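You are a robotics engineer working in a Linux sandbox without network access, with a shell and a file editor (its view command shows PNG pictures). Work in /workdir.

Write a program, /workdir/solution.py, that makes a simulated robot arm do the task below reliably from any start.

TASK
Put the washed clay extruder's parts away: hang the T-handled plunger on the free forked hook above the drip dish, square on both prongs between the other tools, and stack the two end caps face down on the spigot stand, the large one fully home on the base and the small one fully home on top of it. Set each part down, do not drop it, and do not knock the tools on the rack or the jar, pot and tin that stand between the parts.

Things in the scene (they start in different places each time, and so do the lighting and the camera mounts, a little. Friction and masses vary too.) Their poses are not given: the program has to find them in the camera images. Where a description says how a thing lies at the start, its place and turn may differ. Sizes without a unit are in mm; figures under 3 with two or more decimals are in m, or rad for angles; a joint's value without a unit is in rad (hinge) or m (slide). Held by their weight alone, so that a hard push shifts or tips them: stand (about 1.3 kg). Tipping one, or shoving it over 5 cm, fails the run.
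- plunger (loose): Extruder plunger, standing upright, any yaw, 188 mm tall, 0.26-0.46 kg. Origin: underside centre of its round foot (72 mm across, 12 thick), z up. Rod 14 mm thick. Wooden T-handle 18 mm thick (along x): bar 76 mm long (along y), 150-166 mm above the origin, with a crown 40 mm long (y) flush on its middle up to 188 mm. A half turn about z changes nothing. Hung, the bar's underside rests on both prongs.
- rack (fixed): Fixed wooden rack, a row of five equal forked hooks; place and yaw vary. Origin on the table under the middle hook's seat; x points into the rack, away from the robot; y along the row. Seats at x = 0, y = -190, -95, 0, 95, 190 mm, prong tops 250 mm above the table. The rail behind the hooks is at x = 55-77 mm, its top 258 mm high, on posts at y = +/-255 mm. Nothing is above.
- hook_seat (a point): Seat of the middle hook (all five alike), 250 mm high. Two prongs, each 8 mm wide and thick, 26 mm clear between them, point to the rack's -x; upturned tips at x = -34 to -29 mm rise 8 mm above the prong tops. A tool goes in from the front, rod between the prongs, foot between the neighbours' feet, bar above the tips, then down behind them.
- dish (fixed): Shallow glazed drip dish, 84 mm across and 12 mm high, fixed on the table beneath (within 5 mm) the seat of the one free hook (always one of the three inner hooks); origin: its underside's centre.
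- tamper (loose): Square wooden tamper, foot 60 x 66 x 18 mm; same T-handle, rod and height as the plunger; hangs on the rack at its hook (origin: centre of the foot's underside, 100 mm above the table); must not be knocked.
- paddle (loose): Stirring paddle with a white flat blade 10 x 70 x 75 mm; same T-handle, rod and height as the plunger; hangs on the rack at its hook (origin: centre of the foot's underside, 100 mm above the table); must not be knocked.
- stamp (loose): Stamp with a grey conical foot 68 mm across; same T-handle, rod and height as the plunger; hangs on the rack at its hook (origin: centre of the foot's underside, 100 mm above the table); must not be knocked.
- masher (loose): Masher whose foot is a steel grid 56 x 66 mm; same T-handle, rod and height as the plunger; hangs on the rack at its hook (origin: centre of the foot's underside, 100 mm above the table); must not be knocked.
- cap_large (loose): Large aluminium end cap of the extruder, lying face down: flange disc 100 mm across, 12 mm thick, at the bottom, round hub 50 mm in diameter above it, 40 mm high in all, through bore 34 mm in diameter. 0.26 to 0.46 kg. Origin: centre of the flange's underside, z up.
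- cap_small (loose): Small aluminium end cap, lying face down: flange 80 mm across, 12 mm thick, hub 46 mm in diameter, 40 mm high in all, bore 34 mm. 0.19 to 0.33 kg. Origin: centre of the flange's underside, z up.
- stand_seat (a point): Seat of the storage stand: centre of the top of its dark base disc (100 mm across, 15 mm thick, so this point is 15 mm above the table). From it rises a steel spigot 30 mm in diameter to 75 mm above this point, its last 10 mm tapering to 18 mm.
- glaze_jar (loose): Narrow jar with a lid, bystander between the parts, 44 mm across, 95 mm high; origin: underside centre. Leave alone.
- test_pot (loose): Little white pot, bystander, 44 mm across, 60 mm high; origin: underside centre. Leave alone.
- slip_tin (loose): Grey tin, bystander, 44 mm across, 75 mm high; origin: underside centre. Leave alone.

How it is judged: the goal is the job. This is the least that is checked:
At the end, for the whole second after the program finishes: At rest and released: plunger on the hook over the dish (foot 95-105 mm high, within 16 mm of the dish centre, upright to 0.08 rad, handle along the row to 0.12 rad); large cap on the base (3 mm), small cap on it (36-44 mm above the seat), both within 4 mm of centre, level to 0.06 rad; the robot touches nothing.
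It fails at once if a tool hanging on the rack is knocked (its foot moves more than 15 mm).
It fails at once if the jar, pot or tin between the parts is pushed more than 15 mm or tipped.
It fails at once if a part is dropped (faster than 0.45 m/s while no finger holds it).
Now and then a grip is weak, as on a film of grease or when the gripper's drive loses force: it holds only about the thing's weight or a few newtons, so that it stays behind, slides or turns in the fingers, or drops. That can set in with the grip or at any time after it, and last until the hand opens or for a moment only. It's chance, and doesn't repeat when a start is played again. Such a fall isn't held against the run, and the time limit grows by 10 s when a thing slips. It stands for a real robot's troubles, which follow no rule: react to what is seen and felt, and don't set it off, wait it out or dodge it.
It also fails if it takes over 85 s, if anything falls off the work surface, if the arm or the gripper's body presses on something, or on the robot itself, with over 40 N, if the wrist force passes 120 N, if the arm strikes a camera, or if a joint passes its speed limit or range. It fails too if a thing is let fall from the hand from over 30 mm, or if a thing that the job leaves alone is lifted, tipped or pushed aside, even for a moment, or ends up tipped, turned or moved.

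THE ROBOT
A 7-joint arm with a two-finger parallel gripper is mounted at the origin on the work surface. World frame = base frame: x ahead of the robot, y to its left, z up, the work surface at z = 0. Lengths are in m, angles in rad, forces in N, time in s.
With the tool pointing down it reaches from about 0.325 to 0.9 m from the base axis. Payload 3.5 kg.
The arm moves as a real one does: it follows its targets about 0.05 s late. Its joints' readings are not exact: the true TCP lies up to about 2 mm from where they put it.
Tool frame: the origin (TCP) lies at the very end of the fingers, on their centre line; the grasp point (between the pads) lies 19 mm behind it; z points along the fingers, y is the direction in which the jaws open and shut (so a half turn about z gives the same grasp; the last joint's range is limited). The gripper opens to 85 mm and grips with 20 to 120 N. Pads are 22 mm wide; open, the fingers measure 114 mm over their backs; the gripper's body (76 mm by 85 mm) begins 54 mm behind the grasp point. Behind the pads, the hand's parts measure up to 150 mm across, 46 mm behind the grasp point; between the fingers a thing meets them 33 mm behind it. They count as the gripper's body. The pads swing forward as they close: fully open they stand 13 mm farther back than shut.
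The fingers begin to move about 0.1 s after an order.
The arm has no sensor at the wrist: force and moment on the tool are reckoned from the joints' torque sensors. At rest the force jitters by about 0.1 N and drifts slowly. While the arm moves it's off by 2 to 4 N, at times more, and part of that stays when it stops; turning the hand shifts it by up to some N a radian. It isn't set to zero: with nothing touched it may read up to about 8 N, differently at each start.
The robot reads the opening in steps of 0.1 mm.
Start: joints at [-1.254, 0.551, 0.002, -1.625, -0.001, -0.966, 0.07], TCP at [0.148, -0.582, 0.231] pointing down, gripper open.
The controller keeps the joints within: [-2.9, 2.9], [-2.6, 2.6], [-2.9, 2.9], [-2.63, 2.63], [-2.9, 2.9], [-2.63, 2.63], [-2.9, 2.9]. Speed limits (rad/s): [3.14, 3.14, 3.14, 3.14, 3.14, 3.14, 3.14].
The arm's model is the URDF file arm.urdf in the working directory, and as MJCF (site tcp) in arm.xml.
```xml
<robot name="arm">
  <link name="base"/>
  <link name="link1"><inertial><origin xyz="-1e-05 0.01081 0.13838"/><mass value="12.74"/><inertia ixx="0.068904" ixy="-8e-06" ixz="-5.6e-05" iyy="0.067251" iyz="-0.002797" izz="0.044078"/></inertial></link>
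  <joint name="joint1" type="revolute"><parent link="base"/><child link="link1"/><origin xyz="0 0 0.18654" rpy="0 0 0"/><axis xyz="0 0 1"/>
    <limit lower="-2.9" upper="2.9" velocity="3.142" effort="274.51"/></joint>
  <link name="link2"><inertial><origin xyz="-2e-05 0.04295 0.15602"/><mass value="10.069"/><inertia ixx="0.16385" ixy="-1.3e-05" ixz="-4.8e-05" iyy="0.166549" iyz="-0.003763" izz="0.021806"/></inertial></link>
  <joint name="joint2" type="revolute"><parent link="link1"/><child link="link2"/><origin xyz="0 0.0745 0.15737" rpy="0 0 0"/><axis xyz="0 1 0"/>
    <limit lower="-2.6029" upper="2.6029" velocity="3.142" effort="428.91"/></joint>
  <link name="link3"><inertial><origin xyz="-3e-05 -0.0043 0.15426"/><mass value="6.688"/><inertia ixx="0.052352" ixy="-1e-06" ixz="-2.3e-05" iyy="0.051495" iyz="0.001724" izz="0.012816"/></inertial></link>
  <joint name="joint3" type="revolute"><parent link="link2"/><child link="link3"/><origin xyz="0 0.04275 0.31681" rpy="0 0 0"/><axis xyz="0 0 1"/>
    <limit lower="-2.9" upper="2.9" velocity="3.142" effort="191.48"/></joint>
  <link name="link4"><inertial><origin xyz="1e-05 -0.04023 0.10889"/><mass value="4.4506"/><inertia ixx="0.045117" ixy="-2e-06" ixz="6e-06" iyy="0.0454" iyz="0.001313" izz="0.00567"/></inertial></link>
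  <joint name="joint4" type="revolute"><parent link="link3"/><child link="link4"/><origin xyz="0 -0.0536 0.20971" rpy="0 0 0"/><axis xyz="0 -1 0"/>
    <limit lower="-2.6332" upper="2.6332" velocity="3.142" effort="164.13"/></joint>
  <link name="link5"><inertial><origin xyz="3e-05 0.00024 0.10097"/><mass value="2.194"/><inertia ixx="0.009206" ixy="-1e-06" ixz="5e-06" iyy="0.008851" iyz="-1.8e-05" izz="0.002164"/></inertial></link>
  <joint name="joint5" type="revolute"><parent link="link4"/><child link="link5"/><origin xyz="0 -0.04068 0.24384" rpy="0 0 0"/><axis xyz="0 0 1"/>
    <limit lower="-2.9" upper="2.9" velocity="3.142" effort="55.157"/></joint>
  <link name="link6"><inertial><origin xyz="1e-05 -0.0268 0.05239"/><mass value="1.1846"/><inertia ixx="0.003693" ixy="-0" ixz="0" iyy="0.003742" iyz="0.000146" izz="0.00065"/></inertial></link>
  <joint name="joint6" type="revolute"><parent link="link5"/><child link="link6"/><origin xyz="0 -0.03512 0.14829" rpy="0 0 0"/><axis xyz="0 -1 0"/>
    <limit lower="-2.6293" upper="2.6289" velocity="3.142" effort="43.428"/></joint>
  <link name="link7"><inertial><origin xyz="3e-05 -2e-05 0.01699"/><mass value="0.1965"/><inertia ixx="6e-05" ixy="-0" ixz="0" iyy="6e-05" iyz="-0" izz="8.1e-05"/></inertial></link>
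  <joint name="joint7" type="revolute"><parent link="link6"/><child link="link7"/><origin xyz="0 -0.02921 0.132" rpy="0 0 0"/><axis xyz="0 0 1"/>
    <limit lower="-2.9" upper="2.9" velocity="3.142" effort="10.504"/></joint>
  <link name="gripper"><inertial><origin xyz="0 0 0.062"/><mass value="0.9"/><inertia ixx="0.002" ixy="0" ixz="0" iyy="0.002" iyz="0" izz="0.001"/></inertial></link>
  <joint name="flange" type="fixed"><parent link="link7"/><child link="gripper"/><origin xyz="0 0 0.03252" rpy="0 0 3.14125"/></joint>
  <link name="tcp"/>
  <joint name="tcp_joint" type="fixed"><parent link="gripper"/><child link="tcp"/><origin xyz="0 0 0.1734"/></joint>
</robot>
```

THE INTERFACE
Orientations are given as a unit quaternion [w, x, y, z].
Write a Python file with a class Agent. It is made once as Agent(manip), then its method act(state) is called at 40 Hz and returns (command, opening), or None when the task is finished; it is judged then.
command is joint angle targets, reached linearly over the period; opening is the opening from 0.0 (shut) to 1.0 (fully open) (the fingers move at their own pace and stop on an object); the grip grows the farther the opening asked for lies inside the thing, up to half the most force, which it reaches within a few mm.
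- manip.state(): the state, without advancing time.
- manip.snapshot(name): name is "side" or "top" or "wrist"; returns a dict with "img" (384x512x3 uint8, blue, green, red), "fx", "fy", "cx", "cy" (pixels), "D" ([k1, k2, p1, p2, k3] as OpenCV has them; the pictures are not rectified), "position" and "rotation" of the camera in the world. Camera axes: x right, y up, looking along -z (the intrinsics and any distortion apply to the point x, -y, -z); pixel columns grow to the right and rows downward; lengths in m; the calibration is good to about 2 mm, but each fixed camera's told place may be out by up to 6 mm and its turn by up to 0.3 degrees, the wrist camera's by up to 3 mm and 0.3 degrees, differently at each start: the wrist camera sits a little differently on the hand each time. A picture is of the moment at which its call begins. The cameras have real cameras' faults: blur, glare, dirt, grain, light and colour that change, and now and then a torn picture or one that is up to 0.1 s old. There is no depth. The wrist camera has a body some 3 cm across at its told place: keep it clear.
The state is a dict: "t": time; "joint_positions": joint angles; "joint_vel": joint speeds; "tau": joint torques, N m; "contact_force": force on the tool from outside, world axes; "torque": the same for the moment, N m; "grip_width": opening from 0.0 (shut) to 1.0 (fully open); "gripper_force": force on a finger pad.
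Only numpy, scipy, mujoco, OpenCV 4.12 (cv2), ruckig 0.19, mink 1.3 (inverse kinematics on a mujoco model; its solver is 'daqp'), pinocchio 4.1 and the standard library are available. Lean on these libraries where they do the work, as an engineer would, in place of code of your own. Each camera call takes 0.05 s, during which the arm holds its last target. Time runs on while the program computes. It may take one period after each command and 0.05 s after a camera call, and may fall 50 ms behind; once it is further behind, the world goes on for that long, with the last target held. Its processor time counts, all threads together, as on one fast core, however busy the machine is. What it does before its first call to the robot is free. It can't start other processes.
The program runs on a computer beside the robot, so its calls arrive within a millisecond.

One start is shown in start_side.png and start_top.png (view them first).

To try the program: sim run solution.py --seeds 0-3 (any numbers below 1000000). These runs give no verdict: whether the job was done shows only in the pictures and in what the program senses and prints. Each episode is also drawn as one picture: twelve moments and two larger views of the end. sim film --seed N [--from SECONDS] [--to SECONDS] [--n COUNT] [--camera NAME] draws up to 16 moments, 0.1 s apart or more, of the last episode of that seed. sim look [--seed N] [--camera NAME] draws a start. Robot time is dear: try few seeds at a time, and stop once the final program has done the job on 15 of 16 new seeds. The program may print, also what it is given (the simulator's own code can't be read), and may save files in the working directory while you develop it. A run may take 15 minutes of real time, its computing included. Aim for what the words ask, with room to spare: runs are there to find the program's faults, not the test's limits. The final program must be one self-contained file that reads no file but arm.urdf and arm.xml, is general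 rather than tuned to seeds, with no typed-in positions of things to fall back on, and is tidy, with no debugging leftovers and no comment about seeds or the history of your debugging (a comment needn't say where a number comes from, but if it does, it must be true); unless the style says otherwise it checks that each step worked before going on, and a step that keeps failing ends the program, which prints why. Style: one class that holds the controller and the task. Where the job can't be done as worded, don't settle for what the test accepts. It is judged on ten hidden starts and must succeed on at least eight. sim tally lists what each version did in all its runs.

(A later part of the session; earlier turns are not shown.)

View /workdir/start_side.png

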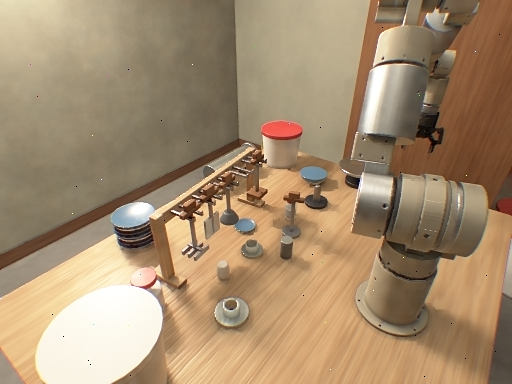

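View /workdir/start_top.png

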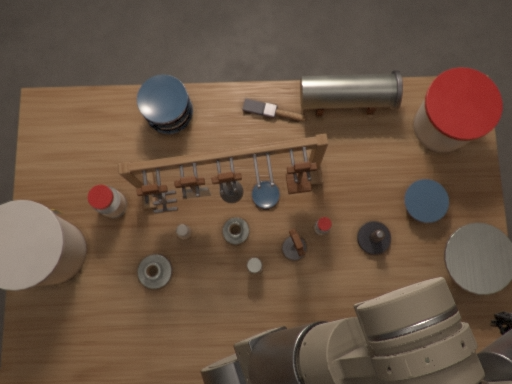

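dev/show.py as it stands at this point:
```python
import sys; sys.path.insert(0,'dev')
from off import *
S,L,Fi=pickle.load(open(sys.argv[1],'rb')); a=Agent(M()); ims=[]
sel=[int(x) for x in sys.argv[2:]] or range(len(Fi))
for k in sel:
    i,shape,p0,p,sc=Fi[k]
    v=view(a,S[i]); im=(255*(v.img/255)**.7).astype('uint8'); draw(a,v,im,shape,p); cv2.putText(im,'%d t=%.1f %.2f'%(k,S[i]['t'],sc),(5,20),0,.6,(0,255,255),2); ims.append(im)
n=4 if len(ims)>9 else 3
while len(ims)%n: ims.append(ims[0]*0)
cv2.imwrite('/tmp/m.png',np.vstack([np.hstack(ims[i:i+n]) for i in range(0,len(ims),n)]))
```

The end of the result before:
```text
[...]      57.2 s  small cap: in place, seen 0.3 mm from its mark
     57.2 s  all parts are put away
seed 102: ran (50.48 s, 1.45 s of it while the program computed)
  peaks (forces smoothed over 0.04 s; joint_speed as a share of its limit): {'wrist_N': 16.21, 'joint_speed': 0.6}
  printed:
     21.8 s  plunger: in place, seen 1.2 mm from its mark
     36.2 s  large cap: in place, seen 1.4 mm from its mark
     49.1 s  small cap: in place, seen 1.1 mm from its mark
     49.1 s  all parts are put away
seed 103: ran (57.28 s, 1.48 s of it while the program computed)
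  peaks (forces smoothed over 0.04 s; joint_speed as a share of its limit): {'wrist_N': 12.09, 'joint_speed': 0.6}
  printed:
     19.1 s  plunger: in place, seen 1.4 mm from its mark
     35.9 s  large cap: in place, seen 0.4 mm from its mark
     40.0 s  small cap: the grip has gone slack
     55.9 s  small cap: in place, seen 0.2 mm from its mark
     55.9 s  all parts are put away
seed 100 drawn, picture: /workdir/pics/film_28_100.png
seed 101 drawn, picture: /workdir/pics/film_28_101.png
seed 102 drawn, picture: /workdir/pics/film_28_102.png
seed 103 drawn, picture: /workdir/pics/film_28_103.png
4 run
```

```bash
cd /workdir; cat > dev/ends.py <<'E'
import cv2,numpy as np,glob,sys,os
im=[]
for s in sys.argv[1:]:
    i=cv2.imread(max(glob.glob(f'pics/film_*_{s}.png'),key=os.path.getmtime))[675:]
    i=np.hstack([i[:,100:480],cv2.resize(i[90:330,700:1140],(825,450))]); cv2.putText(i,s,(5,40),0,1,(0,255,255),2); im.append(cv2.resize(i,None,fx=.8,fy=.8,interpolation=cv2.INTER_AREA))
cv2.imwrite('/tmp/m.png',np.vstack([np.hstack(im[k:k+2]) for k in range(0,len(im),2)]))
E
python3 dev/ends.py 100 101 102 103
```

View /tmp/m.png

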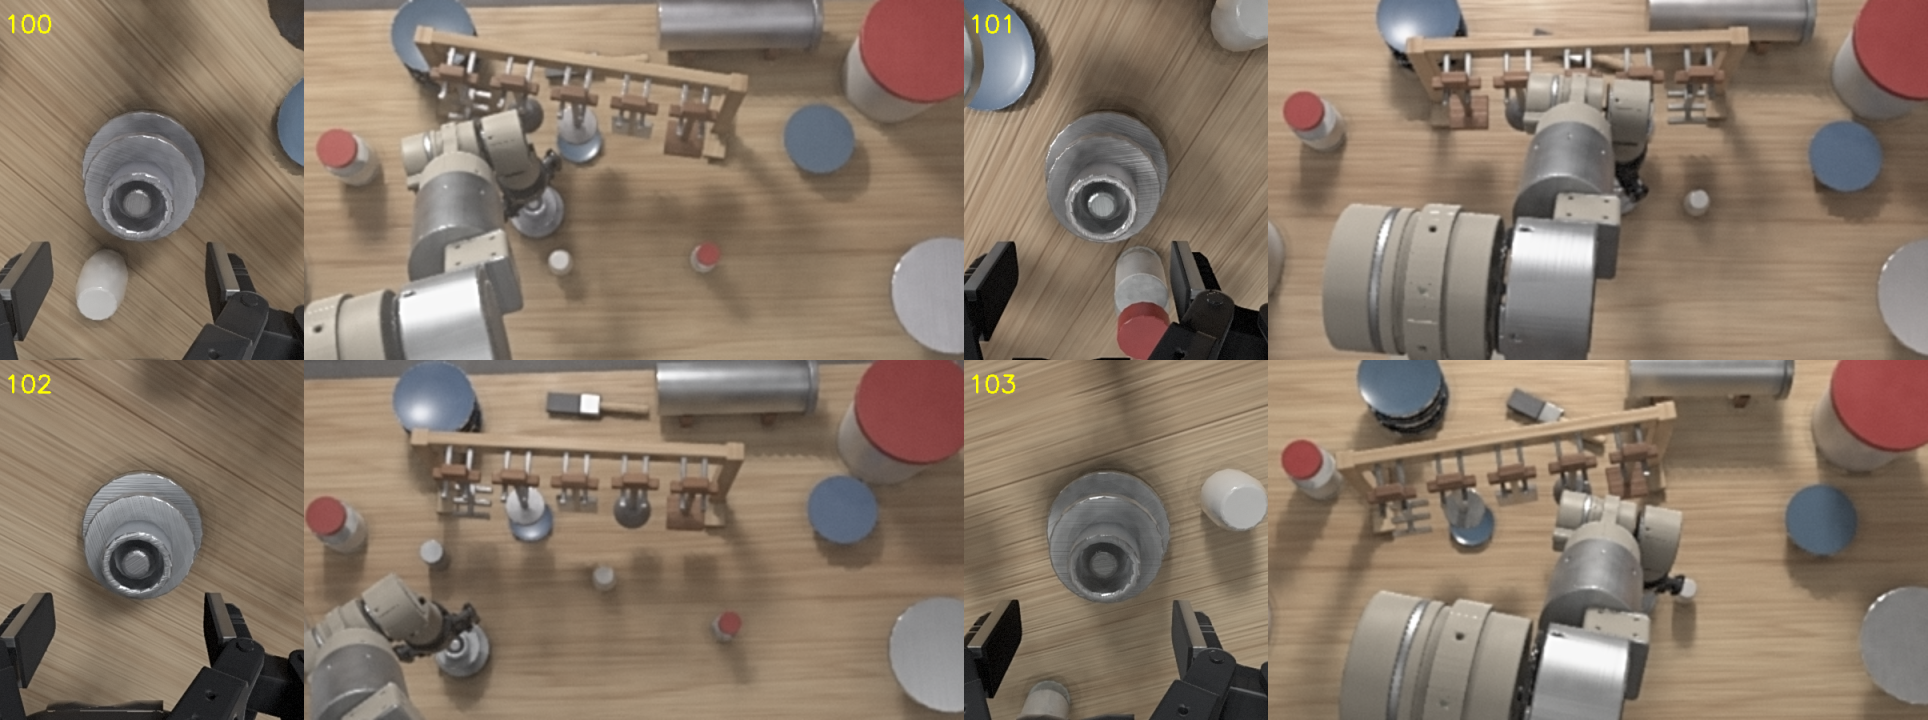

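```bash
cd /workdir; md5sum solution.py; sim run solution.py --seeds 104-109 | grep -v 'drawn\|printed'; python3 dev/ends.py 104 105 106 107 108 109; sim film --seed 101 --from 24.6 --to 30 --n 12 --camera top
```

View /tmp/m.png

View /workdir/pics/film_28_101.png

```text
93cf67d204880b23db917ac3449acbf4  solution.py
seed 104: ran (51.78 s, 1.68 s of it while the program computed)
  peaks (forces smoothed over 0.04 s; joint_speed as a share of its limit): {'wrist_N': 13.7, 'joint_speed': 0.6}
     20.9 s  plunger: in place, seen 1.1 mm from its mark
     35.8 s  large cap: in place, seen 1.2 mm from its mark
     50.4 s  small cap: in place, seen 0.5 mm from its mark
     50.4 s  all parts are put away
seed 105: ran (50.18 s, 1.46 s of it while the program computed)
  peaks (forces smoothed over 0.04 s; joint_speed as a share of its limit): {'wrist_N': 13.6, 'joint_speed': 0.6}
     20.3 s  plunger: in place, seen 0.3 mm from its mark
     36.6 s  large cap: in place, seen 0.5 mm from its mark
     48.8 s  small cap: in place, seen 0.4 mm from its mark
     48.8 s  all parts are put away
seed 106: ran (51.26 s, 1.81 s of it while the program computed)
  peaks (forces smoothed over 0.04 s; joint_speed as a share of its limit): {'wrist_N': 15.75, 'joint_speed': 0.6}
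     21.0 s  plunger: in place, seen 0.5 mm from its mark
     35.9 s  large cap: in place, seen 1.2 mm from its mark
     49.9 s  small cap: in place, seen 1.5 mm from its mark
     49.9 s  all parts are put away
seed 107: ran (52.59 s, 1.87 s of it while the program computed)
  peaks (forces smoothed over 0.04 s; joint_speed as a share of its limit): {'wrist_N': 15.08, 'joint_speed': 0.6}
     22.2 s  plunger: in place, seen 1.6 mm from its mark
     36.5 s  large cap: in place, seen 0.3 mm from its mark
     51.2 s  small cap: in place, seen 0.6 mm from its mark
     51.2 s  all parts are put away
seed 108: ran (64.89 s, 1.82 s of it while the program computed)
  peaks (forces smoothed over 0.04 s; joint_speed as a share of its limit): {'wrist_N': 24.33, 'joint_speed': 0.6}
     19.5 s  plunger: in place, seen 2.3 mm from its mark
     36.9 s  large cap: in place, seen 0.5 mm from its mark
     42.3 s  small cap: the grip has gone slack
     63.5 s  small cap: in place, seen 0.2 mm from its mark
     63.5 s  all parts are put away
seed 109: ran (48.65 s, 1.6 s of it while the program computed)
  peaks (forces smoothed over 0.04 s; joint_speed as a share of its limit): {'wrist_N': 15.75, 'joint_speed': 0.6}
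     19.5 s  plunger: in place, seen 1.0 mm from its mark
     33.8 s  large cap: in place, seen 0.1 mm from its mark
     47.3 s  small cap: in place, seen 0.5 mm from its mark
     47.3 s  all parts are put away
6 run
picture: /workdir/pics/part_7_101.png
```

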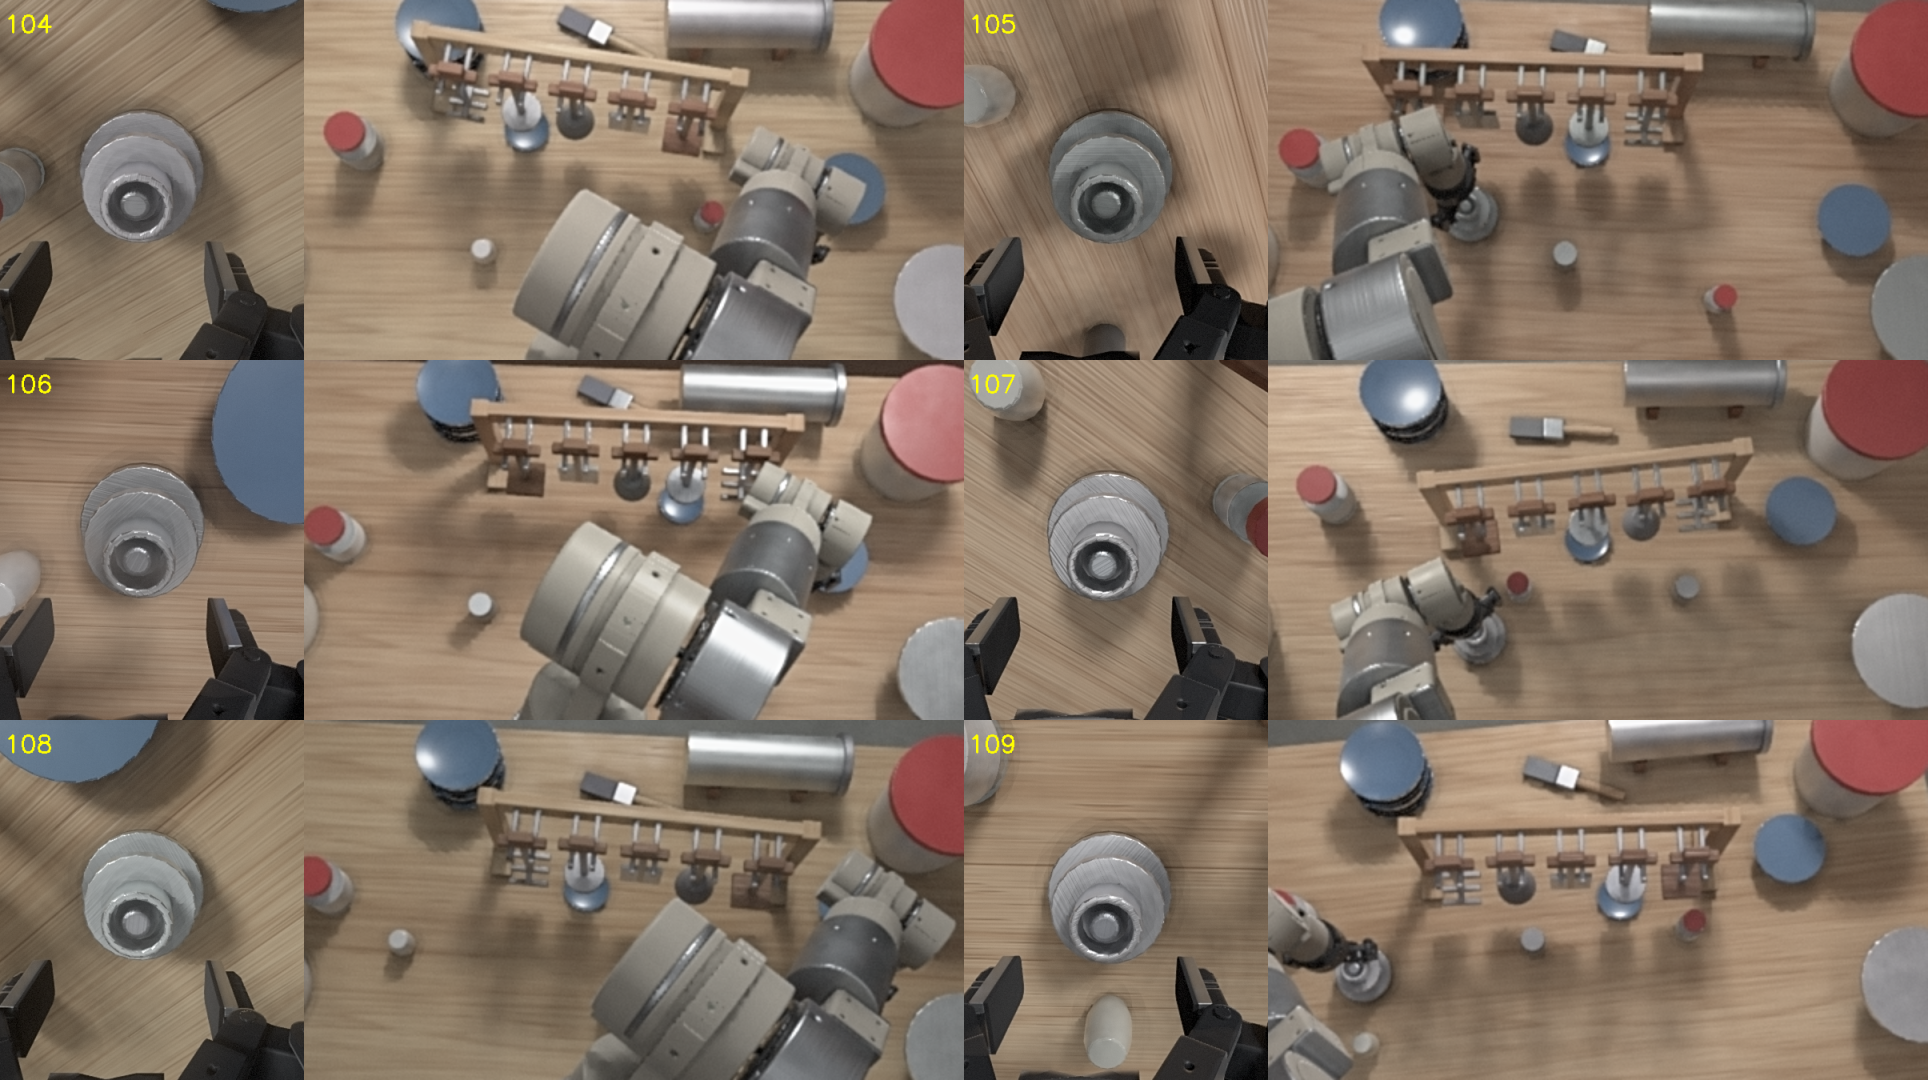

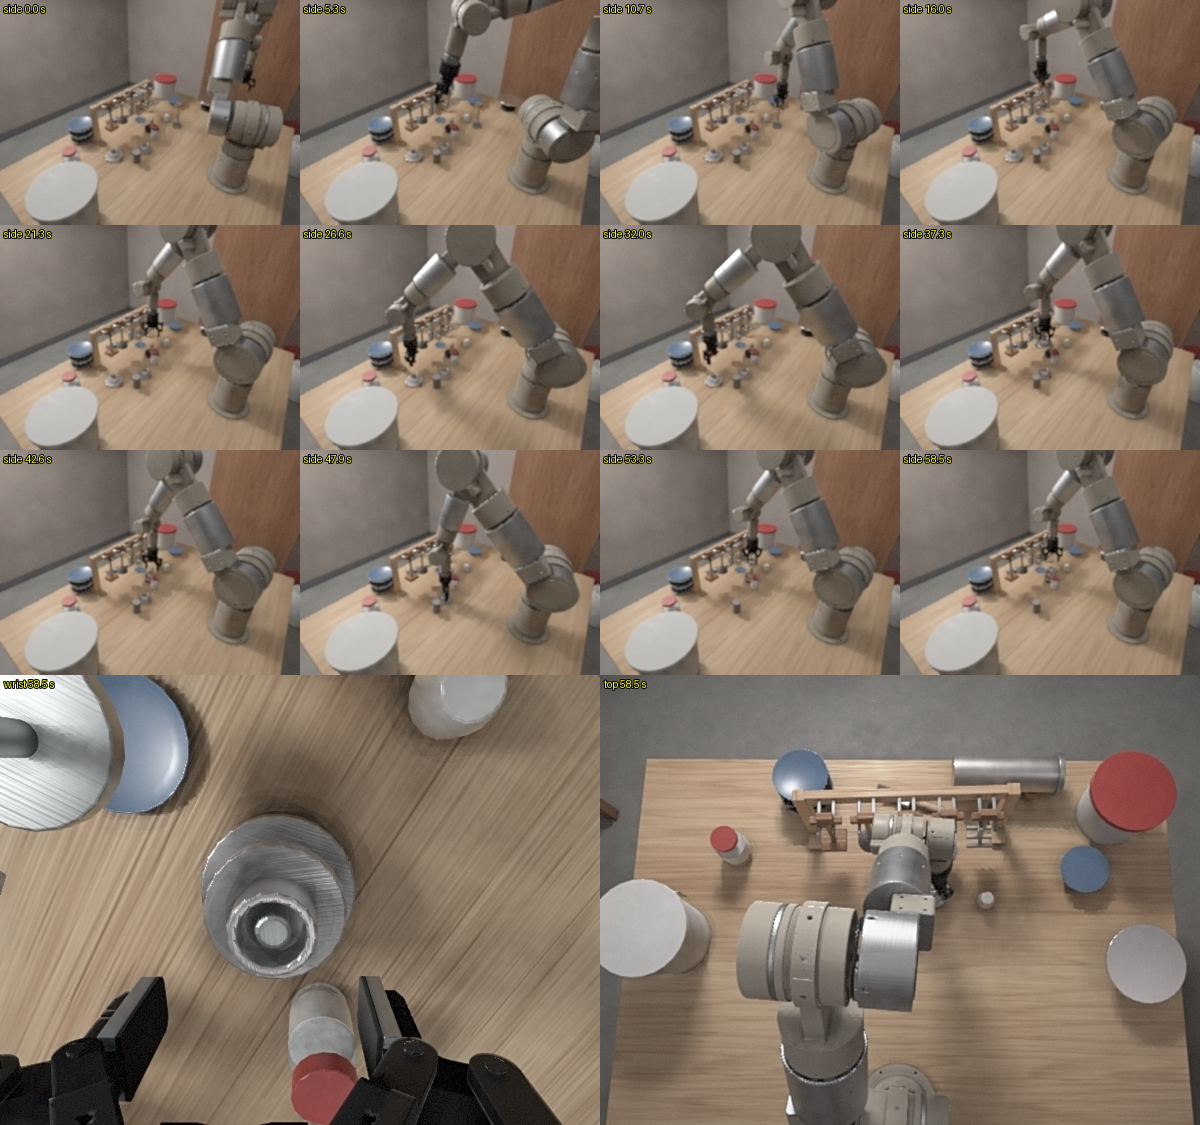

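```bash
cd /workdir; sim run solution.py --seeds 110-115 | grep -v 'drawn\|printed'; python3 dev/ends.py 110 111 112 113 114 115; sim film --seed 108 --from 41.2 --to 49 --n 12 --camera wrist;  sim film --seed 103 --from 39.6 --to 41.6 --n 4 --camera wrist; sim film --seed 101 --from 24.8 --to 26.8 --n 4 --camera wrist; python3 -c "
import cv2,numpy as np,glob,os
cv2.imwrite('/tmp/n.png',np.vstack([cv2.imread(max(glob.glob(f'pics/part_*_{s}.png'),key=os.path.getmtime)) for s in (108,103,101)]))"
```

View /tmp/m.png

View /tmp/n.png

```text
seed 110: ran (49.03 s, 1.57 s of it while the program computed)
  peaks (forces smoothed over 0.04 s; joint_speed as a share of its limit): {'wrist_N': 13.0, 'joint_speed': 0.6}
     19.3 s  plunger: in place, seen 1.0 mm from its mark
     33.5 s  large cap: in place, seen 0.1 mm from its mark
     47.7 s  small cap: in place, seen 0.6 mm from its mark
     47.7 s  all parts are put away
seed 111: ran (62.69 s, 1.97 s of it while the program computed)
  peaks (forces smoothed over 0.04 s; joint_speed as a share of its limit): {'wrist_N': 14.13, 'joint_speed': 0.59}
     19.6 s  plunger: in place, seen 1.2 mm from its mark
     36.2 s  large cap: in place, seen 0.6 mm from its mark
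     41.7 s  small cap: the grip has gone slack
     61.3 s  small cap: in place, seen 0.4 mm from its mark
     61.3 s  all parts are put away
seed 112: ran (59.23 s, 1.97 s of it while the program computed)
  peaks (forces smoothed over 0.04 s; joint_speed as a share of its limit): {'wrist_N': 15.23, 'joint_speed': 0.6}
     20.8 s  plunger: in place, seen 0.9 mm from its mark
     20.8 s  stand: too close to the hanging tools, drawing it out
     28.1 s  stand: in place, seen 2.7 mm from its mark
     44.4 s  large cap: in place, seen 0.7 mm from its mark
     57.9 s  small cap: in place, seen 0.5 mm from its mark
     57.9 s  all parts are put away
seed 113: ran (49.73 s, 1.62 s of it while the program computed)
  peaks (forces smoothed over 0.04 s; joint_speed as a share of its limit): {'wrist_N': 15.02, 'joint_speed': 0.6}
     19.7 s  plunger: in place, seen 0.3 mm from its mark
     36.4 s  large cap: in place, seen 0.2 mm from its mark
     48.4 s  small cap: in place, seen 0.6 mm from its mark
     48.4 s  all parts are put away
seed 114: ran (49.37 s, 1.59 s of it while the program computed)
  peaks (forces smoothed over 0.04 s; joint_speed as a share of its limit): {'wrist_N': 11.37, 'joint_speed': 0.6}
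     18.7 s  plunger: in place, seen 0.6 mm from its mark
     36.3 s  large cap: in place, seen 0.8 mm from its mark
     48.0 s  small cap: in place, seen 0.9 mm from its mark
     48.0 s  all parts are put away
seed 115: ran (48.28 s, 1.68 s of it while the program computed)
  peaks (forces smoothed over 0.04 s; joint_speed as a share of its limit): {'wrist_N': 14.29, 'joint_speed': 0.6}
     20.0 s  plunger: in place, seen 3.5 mm from its mark
     35.5 s  large cap: in place, seen 0.7 mm from its mark
     46.9 s  small cap: in place, seen 0.2 mm from its mark
     46.9 s  all parts are put away
6 run
picture: /workdir/pics/part_8_108.png
picture: /workdir/pics/part_9_103.png
picture: /workdir/pics/part_10_101.png
```

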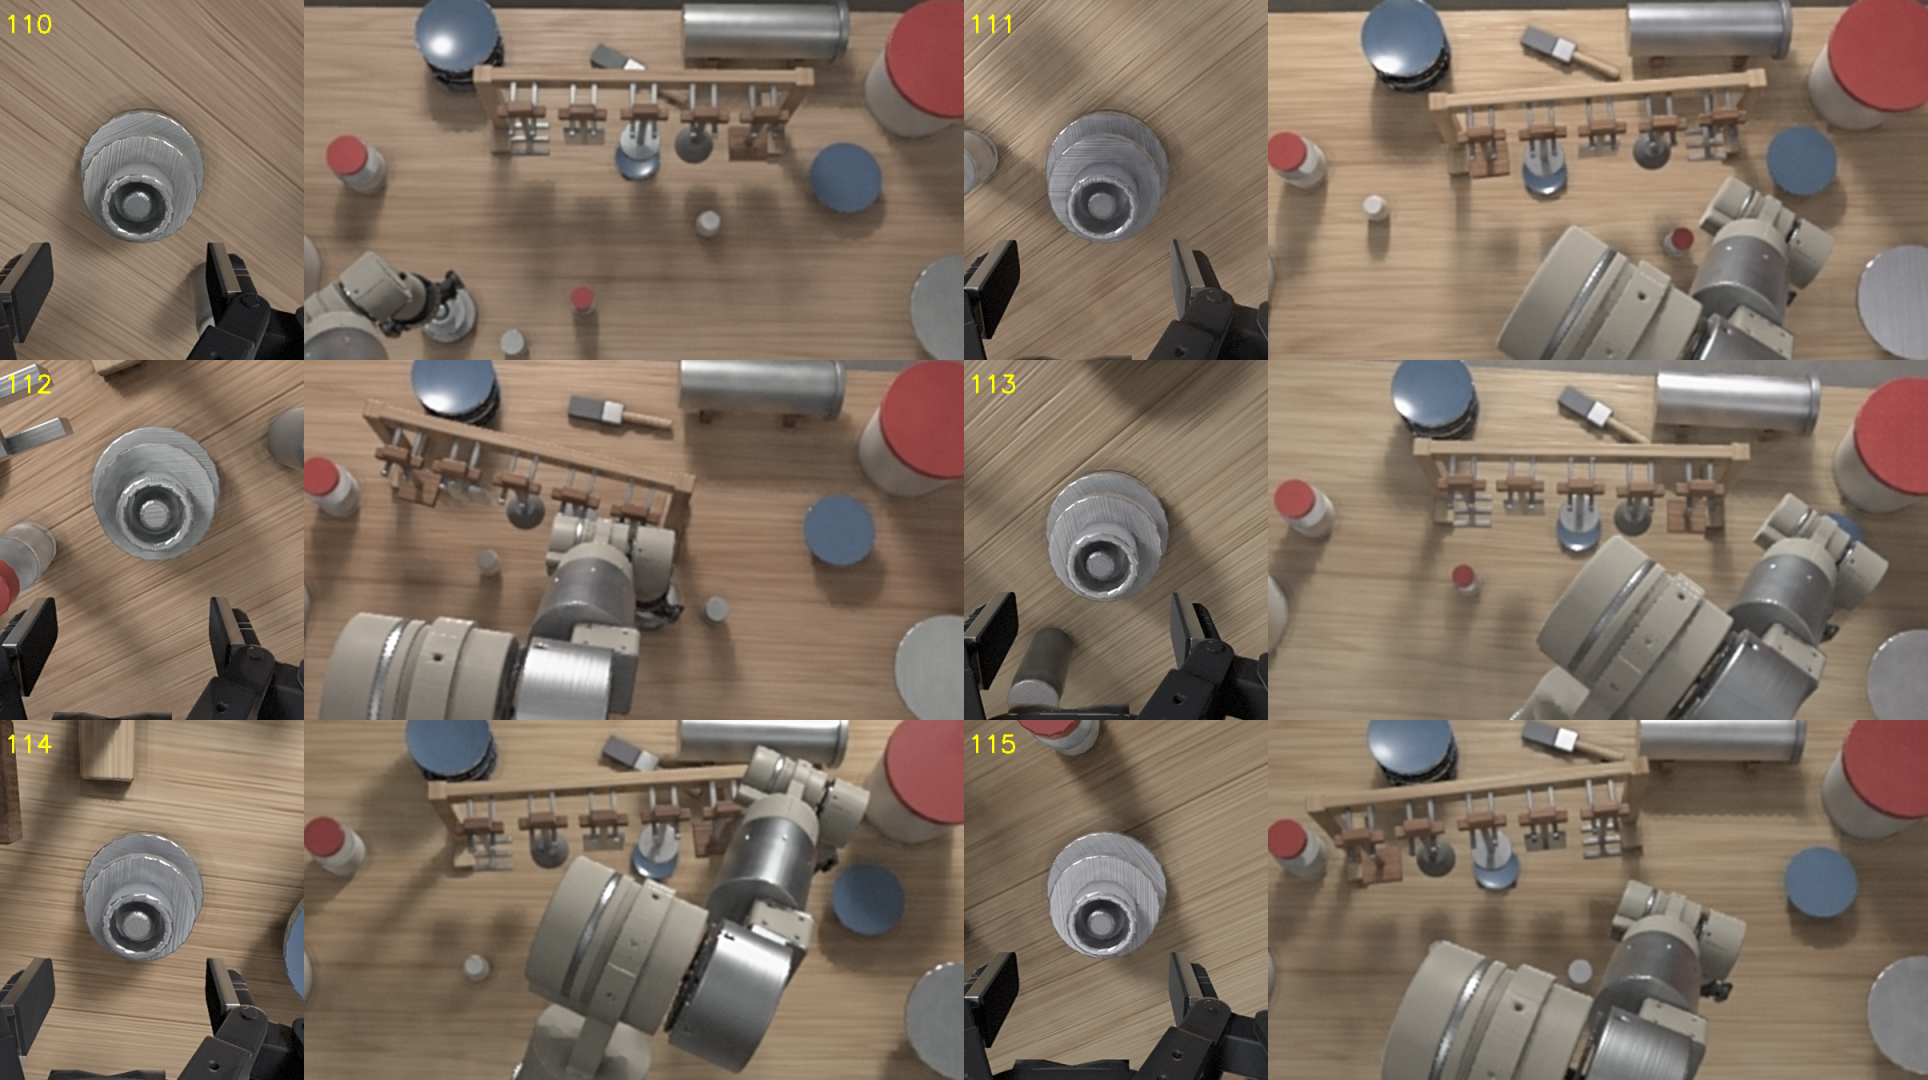

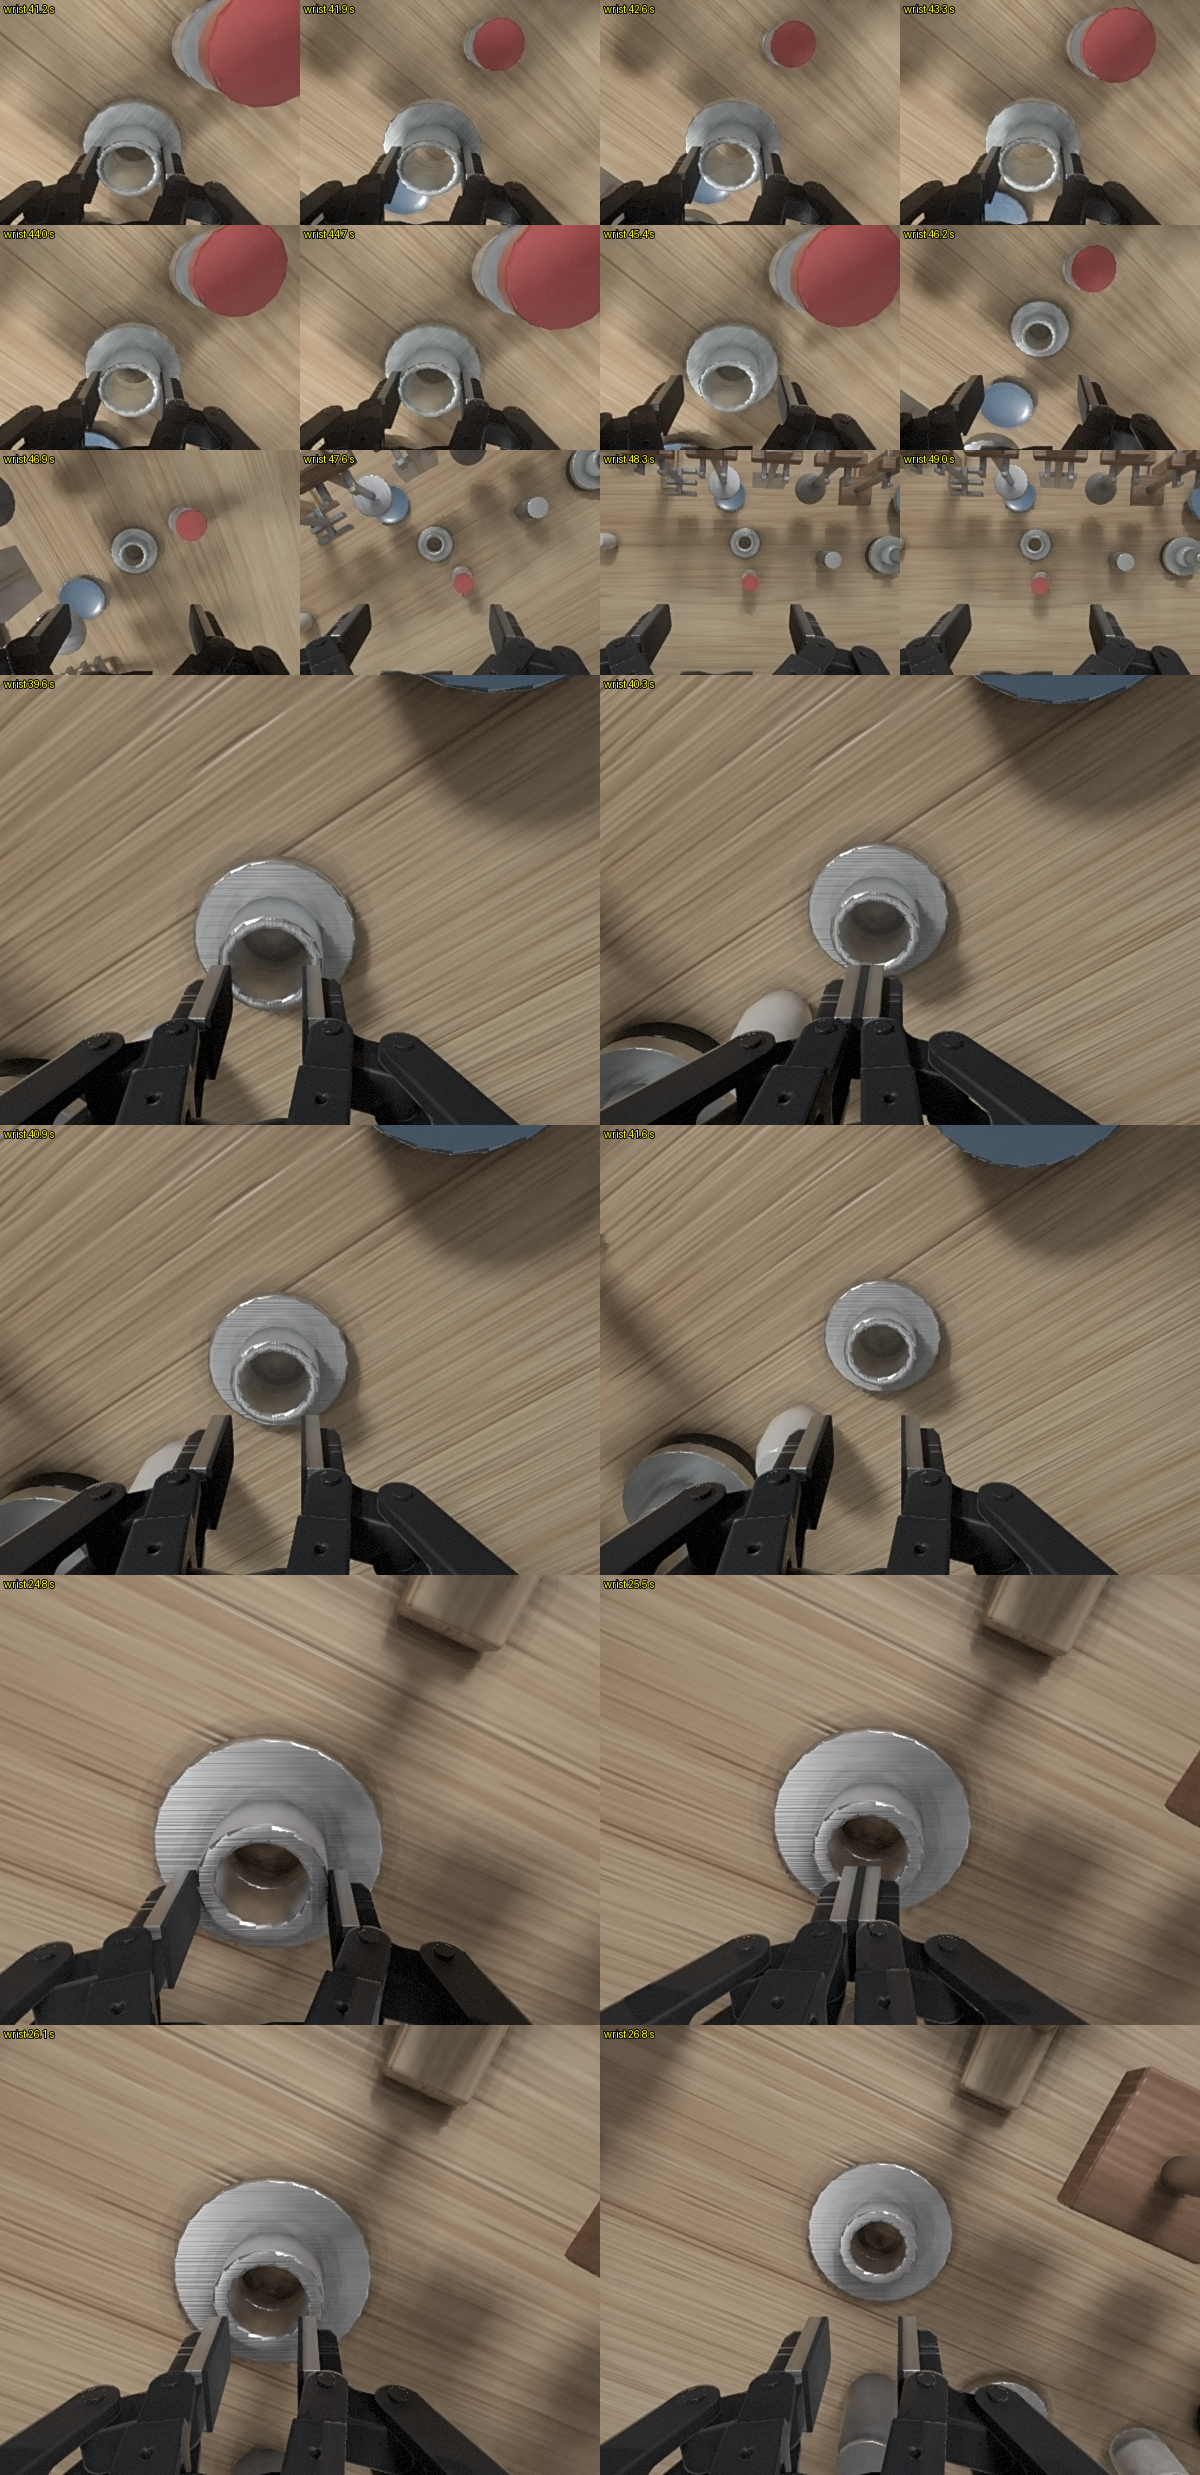

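```bash
cd /workdir; sim film --seed 111 --from 40.6 --to 47 --n 12 --camera wrist | sed 's/picture: //' | xargs -I{} cp {} /tmp/n.png; md5sum solution.py; sim tally | cut -c1-220; grep -n -i 'seed\|debug\|pickle\|open(' solution.py; grep -c '^class' solution.py
```

View /tmp/n.png

```text
93cf67d204880b23db917ac3449acbf4  solution.py
versions 1-2: 5 runs
version 3, dev/dbg.py: 2 runs, on seeds 2-3; peak wrist force 28 N, highest fall 0 mm, largest shift of a thing to be left alone 0 mm
version 4, dev/dbg.py: 4 runs, on seeds 3-6; peak wrist force 16 N, highest fall 0 mm, largest shift of a thing to be left alone 0 mm
version 5, dev/dbg.py: 4 runs, on seeds 1,19,21-22; peak wrist force 20 N, highest fall 0 mm, largest shift of a thing to be left alone 0 mm
version 6, dev/dbgi.py: 2 runs, on seeds 7-8; peak wrist force 18 N, highest fall 86 mm, largest shift of a thing to be left alone 0 mm
version 7, dev/dbgi.py: 1 runs, on seeds 7; peak wrist force 13 N, highest fall 22 mm, largest shift of a thing to be left alone 118 mm
version 8, dev/dbgi.py: 1 runs, on seeds 9; peak wrist force 4 N, highest fall 88 mm, largest shift of a thing to be left alone 7 mm
version 9, dev/dbgi.py: 1 runs, on seeds 7; peak wrist force 12 N, highest fall 18 mm, largest shift of a thing to be left alone 0 mm
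version 10, dev/dbgi.py: 1 runs, on seeds 10; peak wrist force 28 N, highest fall 26 mm, largest shift of a thing to be left alone 0 mm
version 11, dev/dbgi.py: 1 runs, on seeds 11; peak wrist force 4 N, highest fall 86 mm, largest shift of a thing to be left alone 0 mm
version 12, dev/dbgi.py: 1 runs, on seeds 10; peak wrist force 16 N, highest fall 38 mm, largest shift of a thing to be left alone 0 mm
version 13, dev/dbgi.py: 1 runs, on seeds 11; peak wrist force 4 N, highest fall 86 mm, largest shift of a thing to be left alone 4 mm
version 14, solution.py as it stands: 16 runs, on seeds 100-115; peak wrist force 24 N, highest fall 0 mm, largest shift of a thing to be left alone 0 mm
1
```

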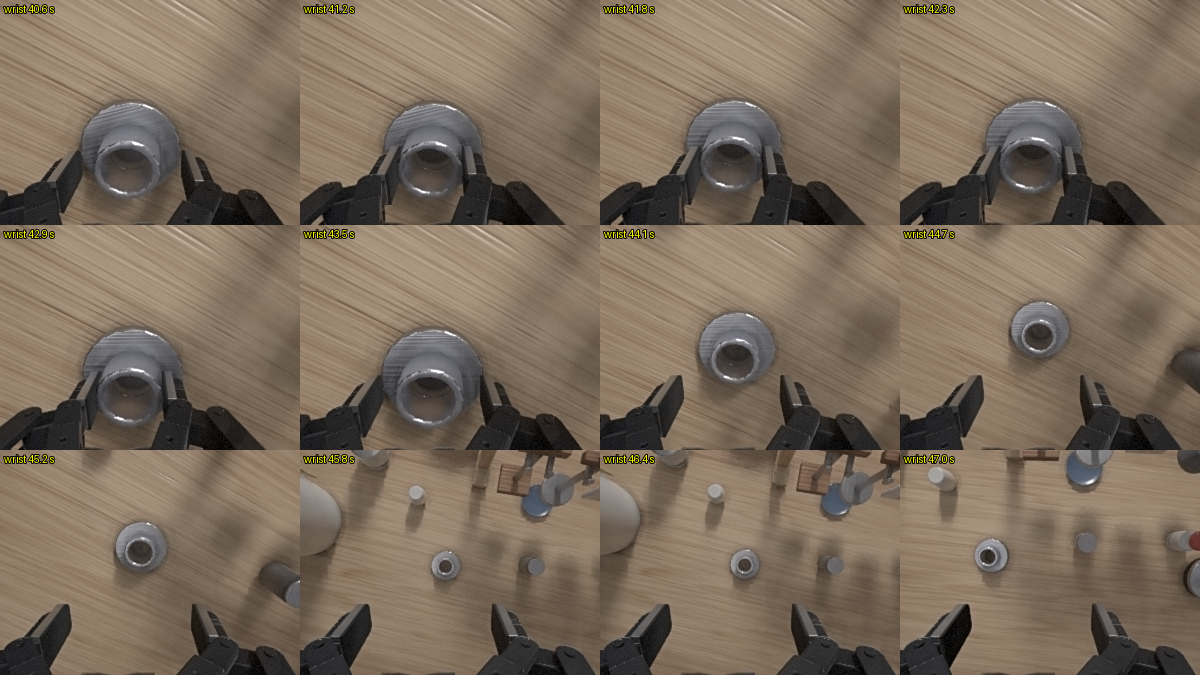

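```bash
cd /workdir && md5sum solution.py && python3 -c "import ast;ast.parse(open('solution.py').read());print('ok')" && sim tally | tail -60
```

```text
93cf67d204880b23db917ac3449acbf4  solution.py
ok
versions 1-2: 5 runs
version 3, dev/dbg.py: 2 runs, on seeds 2-3; peak wrist force 28 N, highest fall 0 mm, largest shift of a thing to be left alone 0 mm
version 4, dev/dbg.py: 4 runs, on seeds 3-6; peak wrist force 16 N, highest fall 0 mm, largest shift of a thing to be left alone 0 mm
version 5, dev/dbg.py: 4 runs, on seeds 1,19,21-22; peak wrist force 20 N, highest fall 0 mm, largest shift of a thing to be left alone 0 mm
version 6, dev/dbgi.py: 2 runs, on seeds 7-8; peak wrist force 18 N, highest fall 86 mm, largest shift of a thing to be left alone 0 mm
version 7, dev/dbgi.py: 1 runs, on seeds 7; peak wrist force 13 N, highest fall 22 mm, largest shift of a thing to be left alone 118 mm
version 8, dev/dbgi.py: 1 runs, on seeds 9; peak wrist force 4 N, highest fall 88 mm, largest shift of a thing to be left alone 7 mm
version 9, dev/dbgi.py: 1 runs, on seeds 7; peak wrist force 12 N, highest fall 18 mm, largest shift of a thing to be left alone 0 mm
version 10, dev/dbgi.py: 1 runs, on seeds 10; peak wrist force 28 N, highest fall 26 mm, largest shift of a thing to be left alone 0 mm
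version 11, dev/dbgi.py: 1 runs, on seeds 11; peak wrist force 4 N, highest fall 86 mm, largest shift of a thing to be left alone 0 mm
version 12, dev/dbgi.py: 1 runs, on seeds 10; peak wrist force 16 N, highest fall 38 mm, largest shift of a thing to be left alone 0 mm
version 13, dev/dbgi.py: 1 runs, on seeds 11; peak wrist force 4 N, highest fall 86 mm, largest shift of a thing to be left alone 4 mm
version 14, solution.py as it stands: 16 runs, on seeds 100-115; peak wrist force 24 N, highest fall 0 mm, largest shift of a thing to be left alone 0 mm
```

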